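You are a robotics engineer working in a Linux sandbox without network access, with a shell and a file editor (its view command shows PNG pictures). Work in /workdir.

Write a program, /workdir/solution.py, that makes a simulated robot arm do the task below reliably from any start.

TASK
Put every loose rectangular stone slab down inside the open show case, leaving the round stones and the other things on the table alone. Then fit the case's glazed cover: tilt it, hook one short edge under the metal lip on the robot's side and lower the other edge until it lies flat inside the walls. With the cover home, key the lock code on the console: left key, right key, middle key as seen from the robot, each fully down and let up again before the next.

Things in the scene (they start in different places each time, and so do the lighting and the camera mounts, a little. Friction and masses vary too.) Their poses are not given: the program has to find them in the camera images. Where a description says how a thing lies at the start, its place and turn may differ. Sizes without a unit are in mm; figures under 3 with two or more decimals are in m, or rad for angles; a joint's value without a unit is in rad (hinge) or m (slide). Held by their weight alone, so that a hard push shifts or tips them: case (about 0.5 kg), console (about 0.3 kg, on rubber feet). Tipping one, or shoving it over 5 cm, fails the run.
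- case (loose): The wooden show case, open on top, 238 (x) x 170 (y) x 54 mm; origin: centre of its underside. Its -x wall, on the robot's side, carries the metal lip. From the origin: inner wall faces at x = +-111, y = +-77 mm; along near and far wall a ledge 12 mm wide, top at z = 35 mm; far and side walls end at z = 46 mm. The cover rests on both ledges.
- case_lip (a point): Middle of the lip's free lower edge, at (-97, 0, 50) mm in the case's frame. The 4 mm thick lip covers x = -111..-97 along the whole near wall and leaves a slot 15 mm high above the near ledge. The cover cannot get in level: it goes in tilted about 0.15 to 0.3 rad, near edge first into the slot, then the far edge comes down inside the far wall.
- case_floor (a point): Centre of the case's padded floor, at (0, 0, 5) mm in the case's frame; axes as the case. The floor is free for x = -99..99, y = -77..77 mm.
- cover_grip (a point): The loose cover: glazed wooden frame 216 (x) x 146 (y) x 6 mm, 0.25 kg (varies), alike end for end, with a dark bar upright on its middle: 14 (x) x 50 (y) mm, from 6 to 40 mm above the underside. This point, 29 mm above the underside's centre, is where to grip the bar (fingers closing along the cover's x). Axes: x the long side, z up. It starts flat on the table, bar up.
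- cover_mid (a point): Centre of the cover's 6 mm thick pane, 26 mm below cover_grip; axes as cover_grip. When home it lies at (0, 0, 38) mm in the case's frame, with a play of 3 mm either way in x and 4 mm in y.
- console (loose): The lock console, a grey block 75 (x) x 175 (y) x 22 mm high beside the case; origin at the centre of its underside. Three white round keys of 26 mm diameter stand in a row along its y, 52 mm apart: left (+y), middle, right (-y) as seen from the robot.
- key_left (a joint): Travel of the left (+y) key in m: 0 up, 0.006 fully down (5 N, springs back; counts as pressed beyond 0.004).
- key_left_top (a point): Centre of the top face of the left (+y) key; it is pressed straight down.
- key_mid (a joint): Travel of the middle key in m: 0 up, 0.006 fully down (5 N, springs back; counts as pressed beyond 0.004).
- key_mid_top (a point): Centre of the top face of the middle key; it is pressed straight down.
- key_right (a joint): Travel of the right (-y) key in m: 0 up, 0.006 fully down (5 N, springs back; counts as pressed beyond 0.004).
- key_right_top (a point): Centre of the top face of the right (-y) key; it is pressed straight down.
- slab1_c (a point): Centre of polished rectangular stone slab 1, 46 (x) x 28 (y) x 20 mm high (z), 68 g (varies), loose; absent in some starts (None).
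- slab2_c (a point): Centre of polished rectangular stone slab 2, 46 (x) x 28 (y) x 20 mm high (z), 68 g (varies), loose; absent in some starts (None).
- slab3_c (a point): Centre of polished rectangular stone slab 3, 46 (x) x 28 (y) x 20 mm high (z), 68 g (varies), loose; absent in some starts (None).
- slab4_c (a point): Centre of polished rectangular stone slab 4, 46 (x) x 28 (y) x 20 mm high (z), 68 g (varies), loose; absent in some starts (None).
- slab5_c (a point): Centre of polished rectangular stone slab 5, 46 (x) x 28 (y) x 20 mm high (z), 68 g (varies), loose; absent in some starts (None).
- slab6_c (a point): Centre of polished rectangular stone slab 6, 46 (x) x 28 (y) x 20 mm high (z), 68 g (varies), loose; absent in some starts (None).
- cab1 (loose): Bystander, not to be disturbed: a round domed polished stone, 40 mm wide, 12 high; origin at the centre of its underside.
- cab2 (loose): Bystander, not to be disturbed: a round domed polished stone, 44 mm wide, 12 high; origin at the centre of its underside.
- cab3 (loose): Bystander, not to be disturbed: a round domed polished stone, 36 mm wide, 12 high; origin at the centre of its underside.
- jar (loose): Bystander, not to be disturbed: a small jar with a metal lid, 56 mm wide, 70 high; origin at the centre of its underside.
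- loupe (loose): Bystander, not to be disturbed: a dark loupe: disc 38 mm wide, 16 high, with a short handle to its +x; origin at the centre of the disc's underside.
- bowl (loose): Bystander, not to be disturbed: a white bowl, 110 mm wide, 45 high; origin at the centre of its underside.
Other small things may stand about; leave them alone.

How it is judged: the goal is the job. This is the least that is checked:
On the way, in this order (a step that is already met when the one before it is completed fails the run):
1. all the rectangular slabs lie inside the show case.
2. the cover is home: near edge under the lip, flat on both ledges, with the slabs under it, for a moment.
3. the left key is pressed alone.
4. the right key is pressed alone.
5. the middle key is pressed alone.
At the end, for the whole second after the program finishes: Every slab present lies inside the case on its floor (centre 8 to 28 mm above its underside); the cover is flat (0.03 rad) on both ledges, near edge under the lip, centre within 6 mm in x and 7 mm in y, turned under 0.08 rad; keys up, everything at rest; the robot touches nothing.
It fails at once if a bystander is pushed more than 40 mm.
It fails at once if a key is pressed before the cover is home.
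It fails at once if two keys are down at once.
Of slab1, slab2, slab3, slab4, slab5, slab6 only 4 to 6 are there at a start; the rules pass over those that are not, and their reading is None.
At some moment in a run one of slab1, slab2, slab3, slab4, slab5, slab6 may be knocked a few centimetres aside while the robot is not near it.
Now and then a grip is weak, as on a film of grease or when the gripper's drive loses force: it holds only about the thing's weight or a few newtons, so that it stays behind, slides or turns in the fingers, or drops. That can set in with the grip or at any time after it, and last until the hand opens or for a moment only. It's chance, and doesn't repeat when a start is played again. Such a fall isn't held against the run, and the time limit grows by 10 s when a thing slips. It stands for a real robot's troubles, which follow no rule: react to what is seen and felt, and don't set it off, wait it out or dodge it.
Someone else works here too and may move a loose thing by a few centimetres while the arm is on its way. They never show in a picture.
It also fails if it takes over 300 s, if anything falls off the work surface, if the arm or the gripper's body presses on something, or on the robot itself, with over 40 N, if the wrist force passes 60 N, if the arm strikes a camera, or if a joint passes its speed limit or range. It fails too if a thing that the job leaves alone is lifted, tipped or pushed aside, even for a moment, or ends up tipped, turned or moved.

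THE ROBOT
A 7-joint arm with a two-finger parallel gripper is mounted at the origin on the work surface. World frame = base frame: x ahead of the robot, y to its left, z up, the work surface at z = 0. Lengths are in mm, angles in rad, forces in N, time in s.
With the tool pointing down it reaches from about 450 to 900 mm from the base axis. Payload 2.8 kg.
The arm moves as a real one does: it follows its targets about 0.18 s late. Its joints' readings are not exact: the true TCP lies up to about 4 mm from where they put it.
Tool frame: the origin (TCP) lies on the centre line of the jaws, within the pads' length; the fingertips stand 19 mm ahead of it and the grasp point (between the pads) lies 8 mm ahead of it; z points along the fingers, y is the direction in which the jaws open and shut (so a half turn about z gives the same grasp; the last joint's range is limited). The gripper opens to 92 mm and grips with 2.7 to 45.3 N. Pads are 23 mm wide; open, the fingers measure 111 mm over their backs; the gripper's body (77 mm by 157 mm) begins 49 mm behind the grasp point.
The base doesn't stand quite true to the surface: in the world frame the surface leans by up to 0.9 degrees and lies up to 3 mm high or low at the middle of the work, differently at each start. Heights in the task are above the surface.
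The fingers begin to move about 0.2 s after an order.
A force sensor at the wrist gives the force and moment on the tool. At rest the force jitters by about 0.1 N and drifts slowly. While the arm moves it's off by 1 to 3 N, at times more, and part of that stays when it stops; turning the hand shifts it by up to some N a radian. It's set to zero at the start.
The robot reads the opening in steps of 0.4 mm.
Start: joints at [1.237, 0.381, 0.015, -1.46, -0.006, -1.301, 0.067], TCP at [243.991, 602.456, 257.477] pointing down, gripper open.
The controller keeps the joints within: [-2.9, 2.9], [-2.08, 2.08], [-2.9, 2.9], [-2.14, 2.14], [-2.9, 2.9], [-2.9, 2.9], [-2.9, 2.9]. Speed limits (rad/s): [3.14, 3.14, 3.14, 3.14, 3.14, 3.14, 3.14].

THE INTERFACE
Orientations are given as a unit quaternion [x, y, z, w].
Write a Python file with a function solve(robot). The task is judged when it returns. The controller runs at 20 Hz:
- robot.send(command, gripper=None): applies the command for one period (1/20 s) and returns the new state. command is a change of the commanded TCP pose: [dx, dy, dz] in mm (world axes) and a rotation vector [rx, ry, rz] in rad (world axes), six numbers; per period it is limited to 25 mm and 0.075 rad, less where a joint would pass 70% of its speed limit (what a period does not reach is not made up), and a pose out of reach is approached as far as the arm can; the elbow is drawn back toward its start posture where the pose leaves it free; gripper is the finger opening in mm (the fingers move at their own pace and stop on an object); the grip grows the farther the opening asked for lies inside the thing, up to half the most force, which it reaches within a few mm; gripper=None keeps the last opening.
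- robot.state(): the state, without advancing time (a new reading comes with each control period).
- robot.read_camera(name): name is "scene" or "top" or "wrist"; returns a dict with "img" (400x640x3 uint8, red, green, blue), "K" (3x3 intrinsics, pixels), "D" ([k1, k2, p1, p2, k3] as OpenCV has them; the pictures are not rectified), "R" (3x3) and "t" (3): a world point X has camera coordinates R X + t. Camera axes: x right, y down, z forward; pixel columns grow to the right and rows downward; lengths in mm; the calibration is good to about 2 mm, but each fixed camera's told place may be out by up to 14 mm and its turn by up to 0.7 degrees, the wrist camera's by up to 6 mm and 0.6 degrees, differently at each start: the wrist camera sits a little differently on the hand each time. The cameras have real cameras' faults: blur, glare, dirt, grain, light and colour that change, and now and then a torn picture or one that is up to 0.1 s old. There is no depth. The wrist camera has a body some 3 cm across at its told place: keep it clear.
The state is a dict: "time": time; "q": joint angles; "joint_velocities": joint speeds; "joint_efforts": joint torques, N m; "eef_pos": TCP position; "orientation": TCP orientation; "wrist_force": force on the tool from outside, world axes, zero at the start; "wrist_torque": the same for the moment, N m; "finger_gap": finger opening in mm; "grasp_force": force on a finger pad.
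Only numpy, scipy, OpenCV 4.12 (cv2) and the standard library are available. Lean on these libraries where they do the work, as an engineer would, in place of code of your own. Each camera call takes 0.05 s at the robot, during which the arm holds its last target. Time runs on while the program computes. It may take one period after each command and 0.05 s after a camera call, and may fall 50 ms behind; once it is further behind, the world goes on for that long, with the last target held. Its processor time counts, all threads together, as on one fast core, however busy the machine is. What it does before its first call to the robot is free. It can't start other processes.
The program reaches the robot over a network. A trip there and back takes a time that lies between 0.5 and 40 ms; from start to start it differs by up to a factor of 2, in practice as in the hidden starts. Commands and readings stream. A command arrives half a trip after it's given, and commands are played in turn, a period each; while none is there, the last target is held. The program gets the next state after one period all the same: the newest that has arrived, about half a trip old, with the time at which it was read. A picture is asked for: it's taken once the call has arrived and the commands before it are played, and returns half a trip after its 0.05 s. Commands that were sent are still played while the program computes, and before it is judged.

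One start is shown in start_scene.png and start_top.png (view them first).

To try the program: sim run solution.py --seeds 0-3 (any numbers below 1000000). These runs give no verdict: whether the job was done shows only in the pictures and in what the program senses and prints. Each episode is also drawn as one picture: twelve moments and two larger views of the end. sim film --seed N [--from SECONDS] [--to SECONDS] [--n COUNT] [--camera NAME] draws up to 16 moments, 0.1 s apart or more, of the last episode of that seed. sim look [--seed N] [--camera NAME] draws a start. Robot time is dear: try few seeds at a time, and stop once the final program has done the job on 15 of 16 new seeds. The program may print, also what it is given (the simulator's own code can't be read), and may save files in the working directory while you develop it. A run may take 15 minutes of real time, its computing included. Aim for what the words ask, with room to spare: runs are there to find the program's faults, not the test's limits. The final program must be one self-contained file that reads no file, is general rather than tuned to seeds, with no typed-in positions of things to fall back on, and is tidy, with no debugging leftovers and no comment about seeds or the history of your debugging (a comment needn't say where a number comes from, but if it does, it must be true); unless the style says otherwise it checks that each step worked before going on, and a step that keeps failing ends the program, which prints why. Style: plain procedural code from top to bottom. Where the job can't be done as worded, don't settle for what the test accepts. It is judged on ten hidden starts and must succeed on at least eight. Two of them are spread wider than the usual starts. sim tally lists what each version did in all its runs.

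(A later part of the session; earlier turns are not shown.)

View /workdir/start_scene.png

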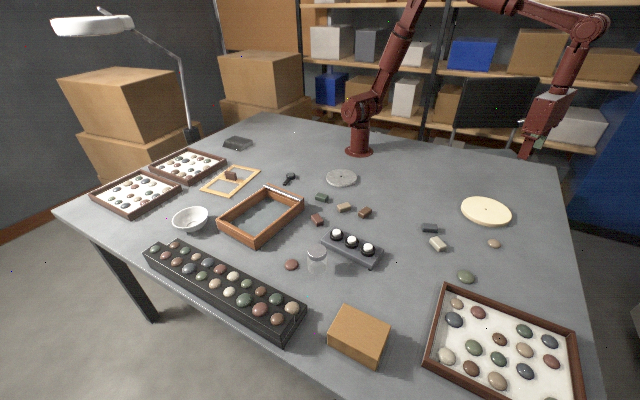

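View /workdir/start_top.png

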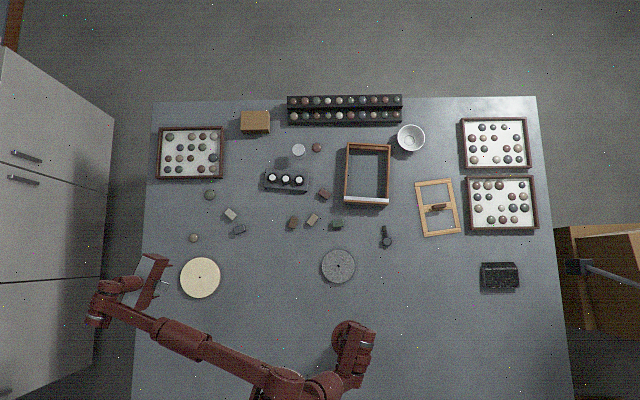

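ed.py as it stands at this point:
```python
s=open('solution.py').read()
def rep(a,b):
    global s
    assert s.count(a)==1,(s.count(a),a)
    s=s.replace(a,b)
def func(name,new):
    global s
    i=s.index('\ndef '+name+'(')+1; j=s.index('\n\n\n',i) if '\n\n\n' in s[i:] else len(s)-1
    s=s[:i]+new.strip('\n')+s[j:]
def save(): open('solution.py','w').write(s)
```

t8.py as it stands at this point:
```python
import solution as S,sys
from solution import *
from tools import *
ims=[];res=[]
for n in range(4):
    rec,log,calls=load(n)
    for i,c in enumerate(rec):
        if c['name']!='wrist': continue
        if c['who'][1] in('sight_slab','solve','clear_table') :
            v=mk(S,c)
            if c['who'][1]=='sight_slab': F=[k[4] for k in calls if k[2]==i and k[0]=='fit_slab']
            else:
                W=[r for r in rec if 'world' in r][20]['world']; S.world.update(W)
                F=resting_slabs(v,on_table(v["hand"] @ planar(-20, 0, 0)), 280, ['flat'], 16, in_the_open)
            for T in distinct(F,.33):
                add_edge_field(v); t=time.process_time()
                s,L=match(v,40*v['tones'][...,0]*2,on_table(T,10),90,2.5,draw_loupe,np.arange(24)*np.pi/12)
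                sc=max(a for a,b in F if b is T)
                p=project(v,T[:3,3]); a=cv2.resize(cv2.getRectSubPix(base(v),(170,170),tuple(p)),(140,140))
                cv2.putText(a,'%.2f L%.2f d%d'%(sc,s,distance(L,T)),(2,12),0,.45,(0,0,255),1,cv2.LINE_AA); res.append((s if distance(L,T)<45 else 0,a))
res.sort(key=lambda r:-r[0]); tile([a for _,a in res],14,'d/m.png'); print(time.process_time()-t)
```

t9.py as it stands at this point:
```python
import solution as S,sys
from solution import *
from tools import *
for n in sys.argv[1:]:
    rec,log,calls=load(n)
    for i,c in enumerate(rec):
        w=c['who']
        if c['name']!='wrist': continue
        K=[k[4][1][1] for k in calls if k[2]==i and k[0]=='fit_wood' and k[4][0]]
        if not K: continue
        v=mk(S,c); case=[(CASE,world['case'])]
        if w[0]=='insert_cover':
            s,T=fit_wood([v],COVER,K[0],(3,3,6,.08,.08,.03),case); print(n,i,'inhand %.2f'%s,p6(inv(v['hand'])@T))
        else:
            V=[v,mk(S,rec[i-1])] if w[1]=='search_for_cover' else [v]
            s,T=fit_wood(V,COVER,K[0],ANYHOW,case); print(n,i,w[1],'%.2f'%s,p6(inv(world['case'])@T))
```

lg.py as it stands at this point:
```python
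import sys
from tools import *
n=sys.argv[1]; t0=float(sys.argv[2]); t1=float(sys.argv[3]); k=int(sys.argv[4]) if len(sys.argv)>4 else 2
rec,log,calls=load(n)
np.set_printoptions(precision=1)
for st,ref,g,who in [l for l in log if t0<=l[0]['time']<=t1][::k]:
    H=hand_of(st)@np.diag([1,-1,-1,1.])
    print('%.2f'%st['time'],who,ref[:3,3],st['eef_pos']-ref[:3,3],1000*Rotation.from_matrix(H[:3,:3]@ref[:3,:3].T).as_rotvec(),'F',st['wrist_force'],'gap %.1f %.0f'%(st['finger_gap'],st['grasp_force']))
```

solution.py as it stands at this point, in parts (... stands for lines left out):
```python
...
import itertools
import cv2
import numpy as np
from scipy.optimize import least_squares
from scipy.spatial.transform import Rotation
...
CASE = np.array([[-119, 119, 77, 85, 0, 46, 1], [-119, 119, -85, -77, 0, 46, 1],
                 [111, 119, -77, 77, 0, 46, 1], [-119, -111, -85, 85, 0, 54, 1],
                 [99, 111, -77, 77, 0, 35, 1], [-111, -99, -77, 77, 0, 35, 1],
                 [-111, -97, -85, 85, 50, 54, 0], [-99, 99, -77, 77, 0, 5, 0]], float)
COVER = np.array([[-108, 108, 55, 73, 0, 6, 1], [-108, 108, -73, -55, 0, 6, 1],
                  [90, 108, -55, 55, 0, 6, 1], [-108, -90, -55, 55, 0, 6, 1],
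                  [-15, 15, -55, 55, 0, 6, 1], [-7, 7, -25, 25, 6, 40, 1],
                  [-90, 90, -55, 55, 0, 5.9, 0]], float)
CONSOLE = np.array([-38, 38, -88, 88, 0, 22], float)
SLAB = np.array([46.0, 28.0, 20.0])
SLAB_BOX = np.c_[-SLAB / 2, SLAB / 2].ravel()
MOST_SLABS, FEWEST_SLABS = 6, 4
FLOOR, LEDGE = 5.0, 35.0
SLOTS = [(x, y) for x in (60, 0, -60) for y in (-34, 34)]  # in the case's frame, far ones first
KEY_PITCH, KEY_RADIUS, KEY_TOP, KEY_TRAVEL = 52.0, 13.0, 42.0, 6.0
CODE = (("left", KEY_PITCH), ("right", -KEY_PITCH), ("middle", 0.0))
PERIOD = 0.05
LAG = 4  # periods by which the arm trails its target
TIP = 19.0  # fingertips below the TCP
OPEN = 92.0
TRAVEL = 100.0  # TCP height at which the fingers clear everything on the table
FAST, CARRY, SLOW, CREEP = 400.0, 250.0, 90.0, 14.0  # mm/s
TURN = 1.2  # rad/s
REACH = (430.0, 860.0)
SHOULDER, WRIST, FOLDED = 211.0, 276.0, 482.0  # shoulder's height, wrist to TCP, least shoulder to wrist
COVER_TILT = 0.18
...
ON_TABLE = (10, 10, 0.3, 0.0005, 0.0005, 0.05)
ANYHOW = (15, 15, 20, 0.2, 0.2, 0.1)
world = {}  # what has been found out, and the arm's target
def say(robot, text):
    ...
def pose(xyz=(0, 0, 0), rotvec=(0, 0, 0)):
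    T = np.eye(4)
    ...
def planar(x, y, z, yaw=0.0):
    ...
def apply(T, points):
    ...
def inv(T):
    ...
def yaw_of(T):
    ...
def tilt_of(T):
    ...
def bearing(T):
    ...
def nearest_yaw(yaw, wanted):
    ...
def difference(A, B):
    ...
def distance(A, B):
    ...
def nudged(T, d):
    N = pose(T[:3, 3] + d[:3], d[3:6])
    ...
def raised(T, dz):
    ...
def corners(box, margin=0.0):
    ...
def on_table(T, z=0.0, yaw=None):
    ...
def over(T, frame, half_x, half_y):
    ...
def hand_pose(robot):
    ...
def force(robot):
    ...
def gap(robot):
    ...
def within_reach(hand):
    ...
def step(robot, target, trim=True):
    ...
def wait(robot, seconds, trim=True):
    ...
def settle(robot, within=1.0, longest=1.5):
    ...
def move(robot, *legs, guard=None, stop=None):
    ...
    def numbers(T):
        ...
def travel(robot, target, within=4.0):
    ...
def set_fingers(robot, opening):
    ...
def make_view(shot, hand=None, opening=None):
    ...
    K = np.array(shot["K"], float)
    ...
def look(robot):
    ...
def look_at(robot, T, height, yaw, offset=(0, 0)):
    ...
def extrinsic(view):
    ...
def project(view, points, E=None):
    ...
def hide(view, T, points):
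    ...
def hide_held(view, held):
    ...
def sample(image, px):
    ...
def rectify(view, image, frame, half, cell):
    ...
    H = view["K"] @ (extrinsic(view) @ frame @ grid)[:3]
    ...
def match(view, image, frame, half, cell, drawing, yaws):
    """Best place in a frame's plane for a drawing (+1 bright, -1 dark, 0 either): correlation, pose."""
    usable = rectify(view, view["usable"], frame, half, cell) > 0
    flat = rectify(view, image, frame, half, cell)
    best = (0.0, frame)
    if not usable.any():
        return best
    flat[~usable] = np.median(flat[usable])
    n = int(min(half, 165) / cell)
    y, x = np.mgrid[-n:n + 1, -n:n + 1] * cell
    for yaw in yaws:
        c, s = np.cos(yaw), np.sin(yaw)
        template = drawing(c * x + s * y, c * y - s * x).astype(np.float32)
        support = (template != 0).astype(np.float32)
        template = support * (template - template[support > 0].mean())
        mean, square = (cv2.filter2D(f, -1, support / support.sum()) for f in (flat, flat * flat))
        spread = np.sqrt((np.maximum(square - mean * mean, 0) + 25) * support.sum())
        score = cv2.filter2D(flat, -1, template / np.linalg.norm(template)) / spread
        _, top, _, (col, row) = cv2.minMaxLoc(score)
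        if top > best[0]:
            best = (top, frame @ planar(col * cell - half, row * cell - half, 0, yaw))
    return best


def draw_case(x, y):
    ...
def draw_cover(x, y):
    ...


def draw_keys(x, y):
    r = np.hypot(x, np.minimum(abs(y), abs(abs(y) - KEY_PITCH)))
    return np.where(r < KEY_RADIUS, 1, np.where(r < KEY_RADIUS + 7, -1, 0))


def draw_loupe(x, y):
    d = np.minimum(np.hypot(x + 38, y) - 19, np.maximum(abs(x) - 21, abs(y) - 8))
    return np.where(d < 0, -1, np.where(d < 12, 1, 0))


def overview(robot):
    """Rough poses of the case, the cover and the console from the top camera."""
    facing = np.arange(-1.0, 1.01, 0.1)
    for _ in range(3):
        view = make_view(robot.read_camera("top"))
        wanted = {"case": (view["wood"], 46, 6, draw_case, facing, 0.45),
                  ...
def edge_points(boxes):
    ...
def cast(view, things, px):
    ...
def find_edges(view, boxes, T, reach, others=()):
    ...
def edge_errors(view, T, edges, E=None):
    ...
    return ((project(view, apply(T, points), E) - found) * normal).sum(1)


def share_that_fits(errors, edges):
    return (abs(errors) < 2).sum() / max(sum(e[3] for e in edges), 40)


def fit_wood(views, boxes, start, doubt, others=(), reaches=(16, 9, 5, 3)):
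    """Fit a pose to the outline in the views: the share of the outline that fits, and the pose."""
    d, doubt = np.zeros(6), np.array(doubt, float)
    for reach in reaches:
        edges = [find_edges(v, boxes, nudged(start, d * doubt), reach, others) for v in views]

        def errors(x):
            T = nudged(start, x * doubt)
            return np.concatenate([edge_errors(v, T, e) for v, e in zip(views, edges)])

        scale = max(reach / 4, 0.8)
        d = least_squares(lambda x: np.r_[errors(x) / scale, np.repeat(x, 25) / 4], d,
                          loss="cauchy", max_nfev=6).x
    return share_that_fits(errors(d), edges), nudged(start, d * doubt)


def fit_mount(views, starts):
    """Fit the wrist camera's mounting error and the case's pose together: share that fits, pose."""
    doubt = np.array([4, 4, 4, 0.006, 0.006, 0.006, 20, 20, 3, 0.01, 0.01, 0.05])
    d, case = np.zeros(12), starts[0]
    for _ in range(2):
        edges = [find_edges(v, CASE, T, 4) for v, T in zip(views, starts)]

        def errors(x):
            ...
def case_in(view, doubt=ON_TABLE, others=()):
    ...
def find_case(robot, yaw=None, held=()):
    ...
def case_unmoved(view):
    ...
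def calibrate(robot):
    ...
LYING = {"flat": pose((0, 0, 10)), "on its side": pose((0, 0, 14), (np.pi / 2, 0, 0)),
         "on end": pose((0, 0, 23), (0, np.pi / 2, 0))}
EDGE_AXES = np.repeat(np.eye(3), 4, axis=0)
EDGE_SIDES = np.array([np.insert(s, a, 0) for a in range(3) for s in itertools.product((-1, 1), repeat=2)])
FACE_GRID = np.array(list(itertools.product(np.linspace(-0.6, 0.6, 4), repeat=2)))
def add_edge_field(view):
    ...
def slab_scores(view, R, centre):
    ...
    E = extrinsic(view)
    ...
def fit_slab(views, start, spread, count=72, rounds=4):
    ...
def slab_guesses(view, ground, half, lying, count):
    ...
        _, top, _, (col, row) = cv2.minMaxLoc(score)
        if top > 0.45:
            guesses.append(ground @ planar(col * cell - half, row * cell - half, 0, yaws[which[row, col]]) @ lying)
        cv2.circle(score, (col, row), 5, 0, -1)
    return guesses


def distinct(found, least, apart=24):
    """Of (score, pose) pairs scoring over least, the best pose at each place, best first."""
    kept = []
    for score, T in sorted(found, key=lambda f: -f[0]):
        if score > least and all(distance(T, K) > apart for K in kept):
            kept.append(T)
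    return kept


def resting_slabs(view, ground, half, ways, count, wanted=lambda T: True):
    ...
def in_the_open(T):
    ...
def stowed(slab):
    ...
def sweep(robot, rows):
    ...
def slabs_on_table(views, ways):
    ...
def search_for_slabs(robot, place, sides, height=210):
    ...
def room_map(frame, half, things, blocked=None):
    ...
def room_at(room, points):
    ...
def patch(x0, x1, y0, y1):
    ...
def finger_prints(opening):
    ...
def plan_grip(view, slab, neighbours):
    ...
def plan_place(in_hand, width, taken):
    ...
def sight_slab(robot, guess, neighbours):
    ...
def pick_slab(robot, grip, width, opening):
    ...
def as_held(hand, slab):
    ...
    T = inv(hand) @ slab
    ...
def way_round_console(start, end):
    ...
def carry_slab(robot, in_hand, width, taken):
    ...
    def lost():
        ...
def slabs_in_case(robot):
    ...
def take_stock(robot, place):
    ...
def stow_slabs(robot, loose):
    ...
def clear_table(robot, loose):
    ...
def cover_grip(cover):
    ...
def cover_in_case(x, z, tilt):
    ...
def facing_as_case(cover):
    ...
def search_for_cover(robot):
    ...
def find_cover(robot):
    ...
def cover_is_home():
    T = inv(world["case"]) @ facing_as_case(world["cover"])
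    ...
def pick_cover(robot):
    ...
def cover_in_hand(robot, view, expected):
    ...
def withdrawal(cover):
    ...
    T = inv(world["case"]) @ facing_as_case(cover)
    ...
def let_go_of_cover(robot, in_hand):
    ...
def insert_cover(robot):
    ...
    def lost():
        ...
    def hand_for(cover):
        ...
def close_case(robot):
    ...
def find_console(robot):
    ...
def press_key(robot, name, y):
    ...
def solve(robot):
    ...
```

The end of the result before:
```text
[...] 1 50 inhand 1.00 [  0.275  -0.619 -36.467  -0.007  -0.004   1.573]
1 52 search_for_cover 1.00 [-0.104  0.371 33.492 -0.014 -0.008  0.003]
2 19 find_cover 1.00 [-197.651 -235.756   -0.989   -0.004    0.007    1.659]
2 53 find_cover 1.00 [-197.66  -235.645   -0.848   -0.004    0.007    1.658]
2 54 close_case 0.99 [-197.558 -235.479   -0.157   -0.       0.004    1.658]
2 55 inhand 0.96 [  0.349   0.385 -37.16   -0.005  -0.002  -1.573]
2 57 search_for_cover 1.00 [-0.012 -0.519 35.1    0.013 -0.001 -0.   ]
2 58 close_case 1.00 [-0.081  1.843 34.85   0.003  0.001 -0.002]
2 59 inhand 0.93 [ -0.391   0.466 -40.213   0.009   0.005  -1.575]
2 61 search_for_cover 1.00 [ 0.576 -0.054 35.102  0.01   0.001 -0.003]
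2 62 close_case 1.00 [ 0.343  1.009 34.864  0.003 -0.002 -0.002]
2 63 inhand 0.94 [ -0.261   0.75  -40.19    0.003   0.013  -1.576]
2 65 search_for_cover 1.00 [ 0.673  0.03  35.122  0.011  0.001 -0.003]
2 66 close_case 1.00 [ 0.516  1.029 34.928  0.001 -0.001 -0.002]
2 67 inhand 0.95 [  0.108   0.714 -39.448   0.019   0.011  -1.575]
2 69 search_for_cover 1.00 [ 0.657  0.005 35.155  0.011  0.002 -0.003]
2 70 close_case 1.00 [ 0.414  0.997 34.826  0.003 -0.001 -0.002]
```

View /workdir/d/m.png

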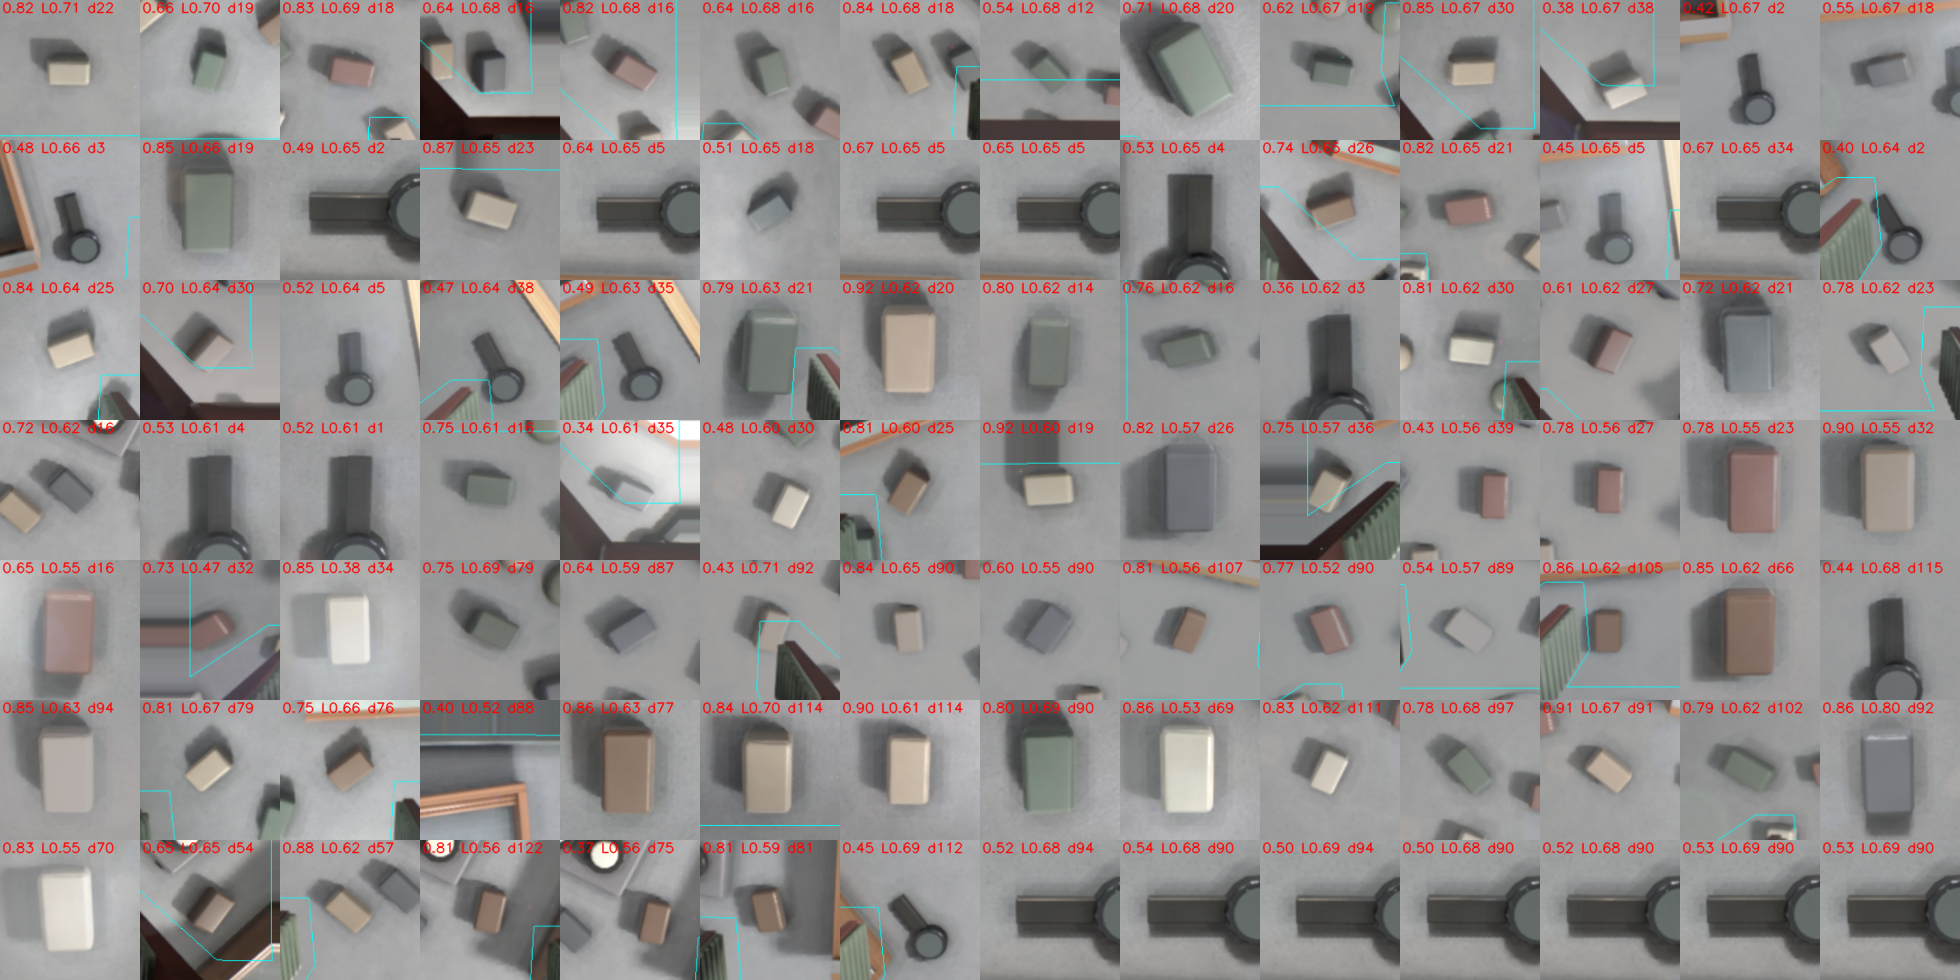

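```bash
cd /workdir; python3 - <<'E'
from ed import *
rep('''def draw_loupe(x, y):
    d = np.minimum(np.hypot(x + 38, y) - 19, np.maximum(abs(x) - 21, abs(y) - 8))
    return np.where(d < 0, -1, np.where(d < 12, 1, 0))


''','')
rep("    n = int(min(half, 165) / cell)\n","    n = int(165 / cell)\n")
func('fit_wood','''
def fit_wood(views, boxes, start, doubt, others=(), reaches=(16, 9, 5, 3)):
    """Fit a pose to the outline in the views: the share of the outline that fits, and the pose.

    A seventh unknown takes up the pixels by which glare makes the wood look wider.
    """
    d, doubt = np.zeros(7), np.array([*doubt, 0.7])
    for reach in reaches:
        edges = [find_edges(v, boxes, nudged(start, d * doubt), reach, others) for v in views]

        def errors(x):
            T = nudged(start, x * doubt)
            return np.concatenate([edge_errors(v, T, e) for v, e in zip(views, edges)]) - x[6] * doubt[6]

        scale = max(reach / 4, 0.8)
        d = least_squares(lambda x: np.r_[errors(x) / scale, np.repeat(x, 25) / 4], d,
                          loss="cauchy", max_nfev=6).x
    return share_that_fits(errors(d), edges), nudged(start, d * doubt)
''')
rep('''def distinct(found''','''def loupe_signs(view, T):
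    add_edge_field(view)
    frame = on_table(T, 14)
    a = np.arange(24) * np.pi / 12
    ring = np.c_[np.cos(a), np.sin(a), 0 * a]
    grid = np.mgrid[-52:53:2, -52:53:2, 0:1].reshape(3, -1).T
    centres = grid[np.hypot(grid[:, 0], grid[:, 1]) < 52]
    px = project(view, apply(frame, centres[:, None] + 18.5 * ring))
    out = px - px.mean(1, keepdims=True)
    twice = 2 * np.arctan2(out[..., 1], out[..., 0])
    field = sample(view["edges"], px)
    roundness = (field[..., 0] * np.cos(twice) + field[..., 1] * np.sin(twice)).mean(1).max()
    tone = np.median(sample(view["tones"], project(view, apply(on_table(T, 18), 5 * ring))), axis=0)
    around = np.median(sample(view["tones"], project(view, apply(on_table(T), 45 * ring))), axis=0)
    return roundness, tone[0] - around[0], np.hypot(*(tone - around)[1:])


def distinct(found''')
save()
E
sed -i 's/s,L=match(v,40.*/s,dk,ch=loupe_signs(v,T); L=T/; s/cv2.putText(a,.*(2,12)/cv2.putText(a,"%.2f %.2f %.1f %.2f"%(sc,s,dk,ch),(2,12)/; s/,0,.45,/,0,.4,/' t8.py
python3 t8.py; python3 t9.py 0 1 2
```

View /workdir/d/m.png

```text
0.23242780800000062
0 15 find_cover 1.00 [ -38.285 -296.164   -1.917    0.003   -0.006    0.377]
0 38 find_cover 1.00 [ -38.465 -296.228   -1.985    0.005   -0.007    0.376]
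0 39 close_case 0.88 [ -38.777 -295.893   -0.962    0.004   -0.007    0.376]
0 40 inhand 0.85 [  0.533  -0.752 -39.753  -0.002  -0.021   1.571]
0 42 search_for_cover 1.00 [ 0.56   0.447 32.643  0.015 -0.     0.002]
0 43 close_case 0.98 [-0.255 -0.484 31.889  0.014  0.004  0.005]
0 44 inhand 0.52 [ -1.301  -1.235 -43.124   0.038  -0.012  -1.561]
0 45 inhand 0.53 [ -1.697  -1.142 -41.199   0.015   0.016  -1.564]
0 47 search_for_cover 1.00 [-1.673 -0.598 33.262  0.017 -0.003  0.002]
0 48 close_case 0.98 [-0.901 -1.031 31.911  0.011  0.002  0.003]
0 49 inhand 0.60 [ -1.231  -1.17  -42.164   0.028   0.011  -1.565]
0 51 search_for_cover 1.00 [-2.489 -2.121 33.242  0.025  0.001  0.012]
0 52 close_case 0.97 [-1.702 -2.544 32.073  0.01   0.007  0.011]
0 53 inhand 0.51 [ -2.234  -0.256 -44.774   0.03   -0.02   -1.568]
0 54 inhand 0.56 [ -2.043  -1.282 -42.724   0.043   0.009  -1.563]
0 56 search_for_cover 1.00 [-2.854 -1.231 33.003  0.022  0.004 -0.003]
0 57 close_case 0.99 [-2.048 -1.617 32.479  0.017  0.005 -0.003]
1 15 find_cover 1.00 [-267.459 -266.413    0.55    -0.004   -0.001    0.034]
1 48 find_cover 1.00 [-267.756 -266.091    0.154   -0.002    0.       0.034]
1 49 close_case 1.00 [-267.516 -265.783    0.138   -0.008   -0.003    0.033]
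1 50 inhand 1.00 [  0.273  -0.623 -36.454  -0.006  -0.004   1.573]
1 52 search_for_cover 1.00 [-0.081  0.064 34.374 -0.009 -0.006  0.003]
2 19 find_cover 1.00 [-197.316 -235.677   -0.311   -0.003    0.003    1.658]
2 53 find_cover 1.00 [-197.344 -235.611   -0.205   -0.003    0.001    1.657]
2 54 close_case 0.99 [-197.425 -235.463   -0.006   -0.001    0.003    1.657]
2 55 inhand 1.00 [  0.423   0.453 -36.804  -0.009  -0.004  -1.574]
2 57 search_for_cover 1.00 [-0.009 -0.192 36.202  0.002 -0.001 -0.001]
2 58 close_case 1.00 [-0.066  1.992 35.462 -0.001  0.001 -0.002]
2 59 inhand 1.00 [ -0.217   0.507 -39.89    0.009   0.004  -1.575]
2 61 search_for_cover 1.00 [ 0.565  0.272 36.149 -0.     0.001 -0.003]
2 62 close_case 1.00 [ 0.375  1.133 35.456 -0.    -0.001 -0.002]
2 63 inhand 1.00 [ -0.019   0.776 -39.81    0.004   0.012  -1.576]
2 65 search_for_cover 1.00 [ 0.654  0.354 36.166  0.001  0.001 -0.003]
2 66 close_case 1.00 [ 0.537  1.142 35.466 -0.002 -0.001 -0.002]
2 67 inhand 1.00 [  0.043   0.796 -39.359   0.006   0.013  -1.576]
2 69 search_for_cover 1.00 [ 0.648  0.319 36.161  0.001  0.002 -0.003]
2 70 close_case 1.00 [ 0.451  1.139 35.437 -0.001 -0.001 -0.002]
```

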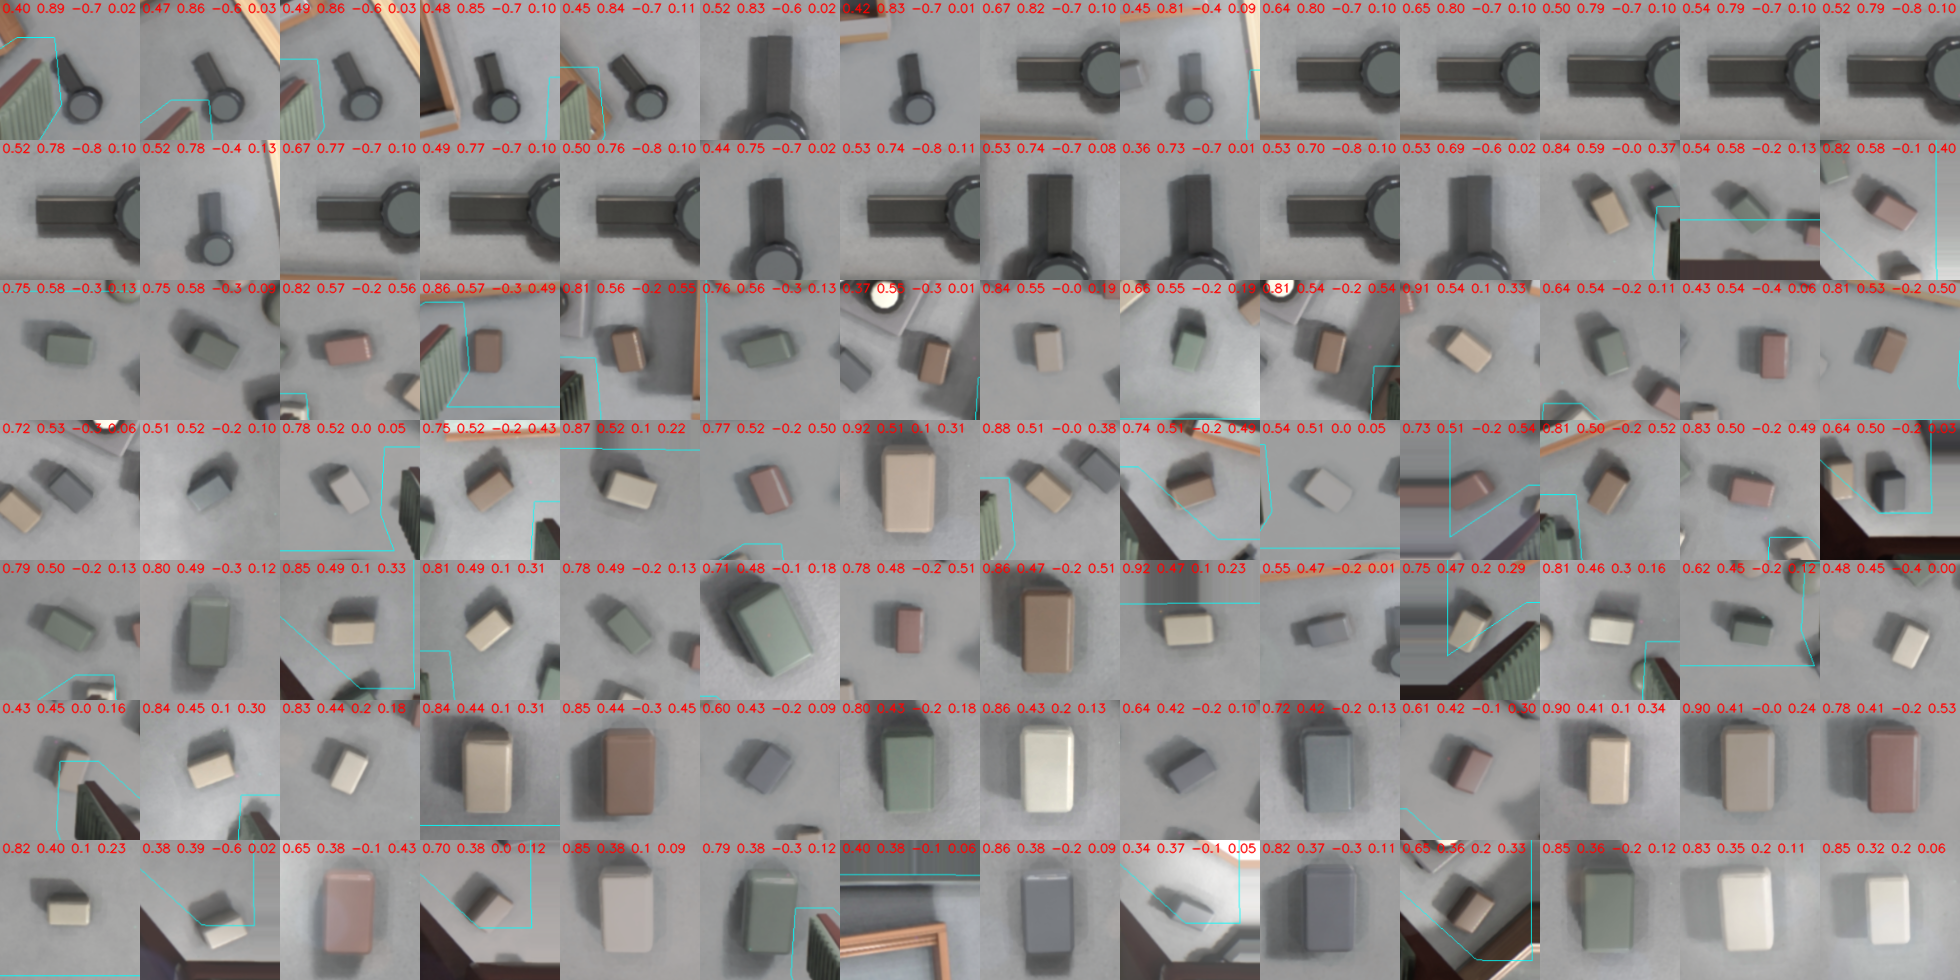

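```bash
cd /workdir; python3 show.py 1 80 99; python3 show.py 1 128 150 >/dev/null; cp d/m.png d/m3.png;  python3 show.py 1 80 99 >/dev/null; python3 lg.py 1 136.3 138.8 2;  python3 -c "
import cv2,numpy as np
cv2.imwrite('d/m3.png',np.vstack([cv2.imread('d/m3.png'),cv2.imread('d/m.png')]))"; python3 show.py 1 133 150
```

View /workdir/d/m3.png

```text
31 80.3 ['look_at', 'find_case'] case_in case 1.00 [672.2   -30.3    -0.1     0.003   0.012   0.138] [0.95 0.91 0.82 0.8  0.43 0.41 0.37]
32 82.6 ['look_at', 'sight_slab'] grip (np.float64(28.0), np.float64(44.020089290050194)) [522.6   442.044  26.276  -0.009   0.009  -0.879] [0.86]
33 88.6 ['carry_slab', 'stow_slabs'] case_unmoved case 0.94 [671.1   -30.2    -0.5     0.002   0.012   0.134] []
34 93.0 ['look_at', 'find_case'] case_in case 1.00 [672.1   -30.3    -0.3     0.003   0.012   0.138] [0.94 0.9  0.83 0.79 0.46 0.41 0.29]
35 93.8 ['look_at', 'find_case'] case_in case 0.99 [672.    -30.3     0.1     0.003   0.012   0.137] []
36 94.9 ['look_at', 'search_for_slabs'] []
37 95.9 ['look_at', 'search_for_slabs'] [0.93 0.93 0.93 0.91 0.89 0.89 0.89]
38 98.2 ['sweep', 'clear_table'] []
136.32 g/move/step [650.7 276.9  70.4] [-0.1 -1.   0.1] [-0.7  0.6 -1.3] F [-6.3 -0.3  0.5] gap 0.4 0
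136.42 g/move/step [650.7 276.9  70. ] [-0.1 -0.7  0.4] [-0.5  0.7 -1.1] F [-5.9 -0.1  0.3] gap 0.4 0
136.52 g/move/step [650.7 276.9  69. ] [-0.  -0.5  1.2] [-0.3  0.4 -0.8] F [-6.1 -0.5  0.2] gap 0.4 0
136.62 g/move/step [650.7 276.9  67.6] [ 0.  -0.3  2. ] [-0.1  0.3 -0.5] F [-6.1 -0.2  0.2] gap 0.4 0
136.72 g/move/step [650.7 276.9  66.3] [ 0.  -0.2  2.3] [-0.   0.2 -0.3] F [-6.1 -0.5  0.3] gap 0.4 0
136.82 g/move/step [650.7 276.9  64.9] [ 0.  -0.1  2.4] [ 0.   0.2 -0.2] F [-6.1 -0.4  0.3] gap 0.4 0
136.92 g/move/step [650.7 276.9  63.5] [0.1 0.  2.5] [ 0.1  0.1 -0.1] F [-5.9 -0.4  0.3] gap 0.4 0
137.02 g/move/step [650.7 276.9  62.1] [0.2 0.  2.6] [ 0.2 -0.1 -0.1] F [-5.8 -0.9 -0.2] gap 0.4 0
137.12 g/move/step [650.7 276.9  60.8] [0.3 0.1 2.7] [ 0.2 -0.3 -0.1] F [-5.8 -0.3  0.2] gap 0.4 0
137.22 g/move/step [650.7 276.9  59.4] [0.3 0.1 3.2] [ 0.1 -0.3  0. ] F [-5.8  0.   2.1] gap 0.4 1
137.32 g/move/step [650.7 276.9  58. ] [0.2 0.1 3.4] [-0.1 -0.1  0.1] F [-6.1 -0.9  2.9] gap 0.4 1
137.42 g/move/step [650.7 276.9  56.6] [0.2 0.1 3.6] [-0.2  0.   0.1] F [-5.8 -0.2  3.6] gap 0.4 2
137.52 g/move/step [650.7 276.9  55.3] [0.2 0.1 3.8] [-0.3  0.2  0.1] F [-5.9  0.1  4.6] gap 0.4 2
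137.62 g/move/step [650.7 276.9  53.9] [0.2 0.1 3.9] [-0.2  0.3 -0.2] F [-7.6 -0.5  5.2] gap 0.4 2
137.72 g/move/step [650.7 276.9  52.5] [0.3 0.1 4.6] [-0.2  0.3 -0.2] F [-9.7 -1.5 10.2] gap 0.4 5
137.82 move/wait/step [650.9 277.   57.1] [ 0. -0.  0.] [ 0.  -0.5  0.1] F [-9.2 -1.2 10.7] gap 0.4 5
137.92 move/wait/step [650.9 277.   57.1] [-0. -0.  0.] [ 0.  -0.6  0.2] F [-7.8 -0.7  9.1] gap 0.4 4
138.02 g/move/step [650.9 277.   57.2] [-0. -0. -0.] [ 0.1 -0.7  0.2] F [-6.6 -0.5  6.5] gap 0.4 3
138.12 g/move/step [650.9 277.   59.5] [-0.  -0.  -2.2] [ 0.2 -0.8  0.2] F [-6.2 -0.3  5.2] gap 0.4 2
138.22 g/move/step [650.9 276.9  65.6] [ 0.   0.  -7.9] [ 0.2 -0.2  0. ] F [-6.2  0.4  4.5] gap 0.4 2
138.32 g/move/step [650.8 276.9  73.8] [  0.1   0.  -13.8] [0.1 0.5 0.1] F [-6.2 -0.1  3.7] gap 0.4 2
138.42 g/move/step [650.7 276.9  81.4] [ -0.9  -0.4 -15.7] [-1.2  3.9  1. ] F [-5.7 -0.8 -0.3] gap 0.4 0
138.52 g/move/step [650.7 276.9  85.6] [ -1.8  -0.9 -12.6] [-2.8  6.5  0.5] F [-6.1 -0.4  0.2] gap 0.4 0
138.62 g/move/step [650.7 276.9  86.4] [-0.4 -0.3 -6.5] [-0.7  1.7  0.1] F [-5.9 -1.1 -0. ] gap 0.4 0
138.72 g/move/step [650.4 274.1  89. ] [ 0.5  2.9 -5.2] [ 0.7 -1.   0. ] F [-6.4 -0.2 -0.4] gap 0.4 0
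53
     135.0
     ['look_at', 'find_console']
     match find_console 0.85 [653.523 224.955   0.04 ]
     match find_console 0.87 [652.524 224.915   0.04 ]
     []
54
     139.6
     ['look_at', 'find_console']
     match find_console 0.85 [652.524 224.915   0.04 ]
     match find_console 0.88 [652.524 224.915   0.04 ]
     []
55
     144.1
     ['look_at', 'find_console']
     match find_console 0.85 [652.524 224.915   0.04 ]
     match find_console 0.88 [652.524 224.915   0.04 ]
     []
```

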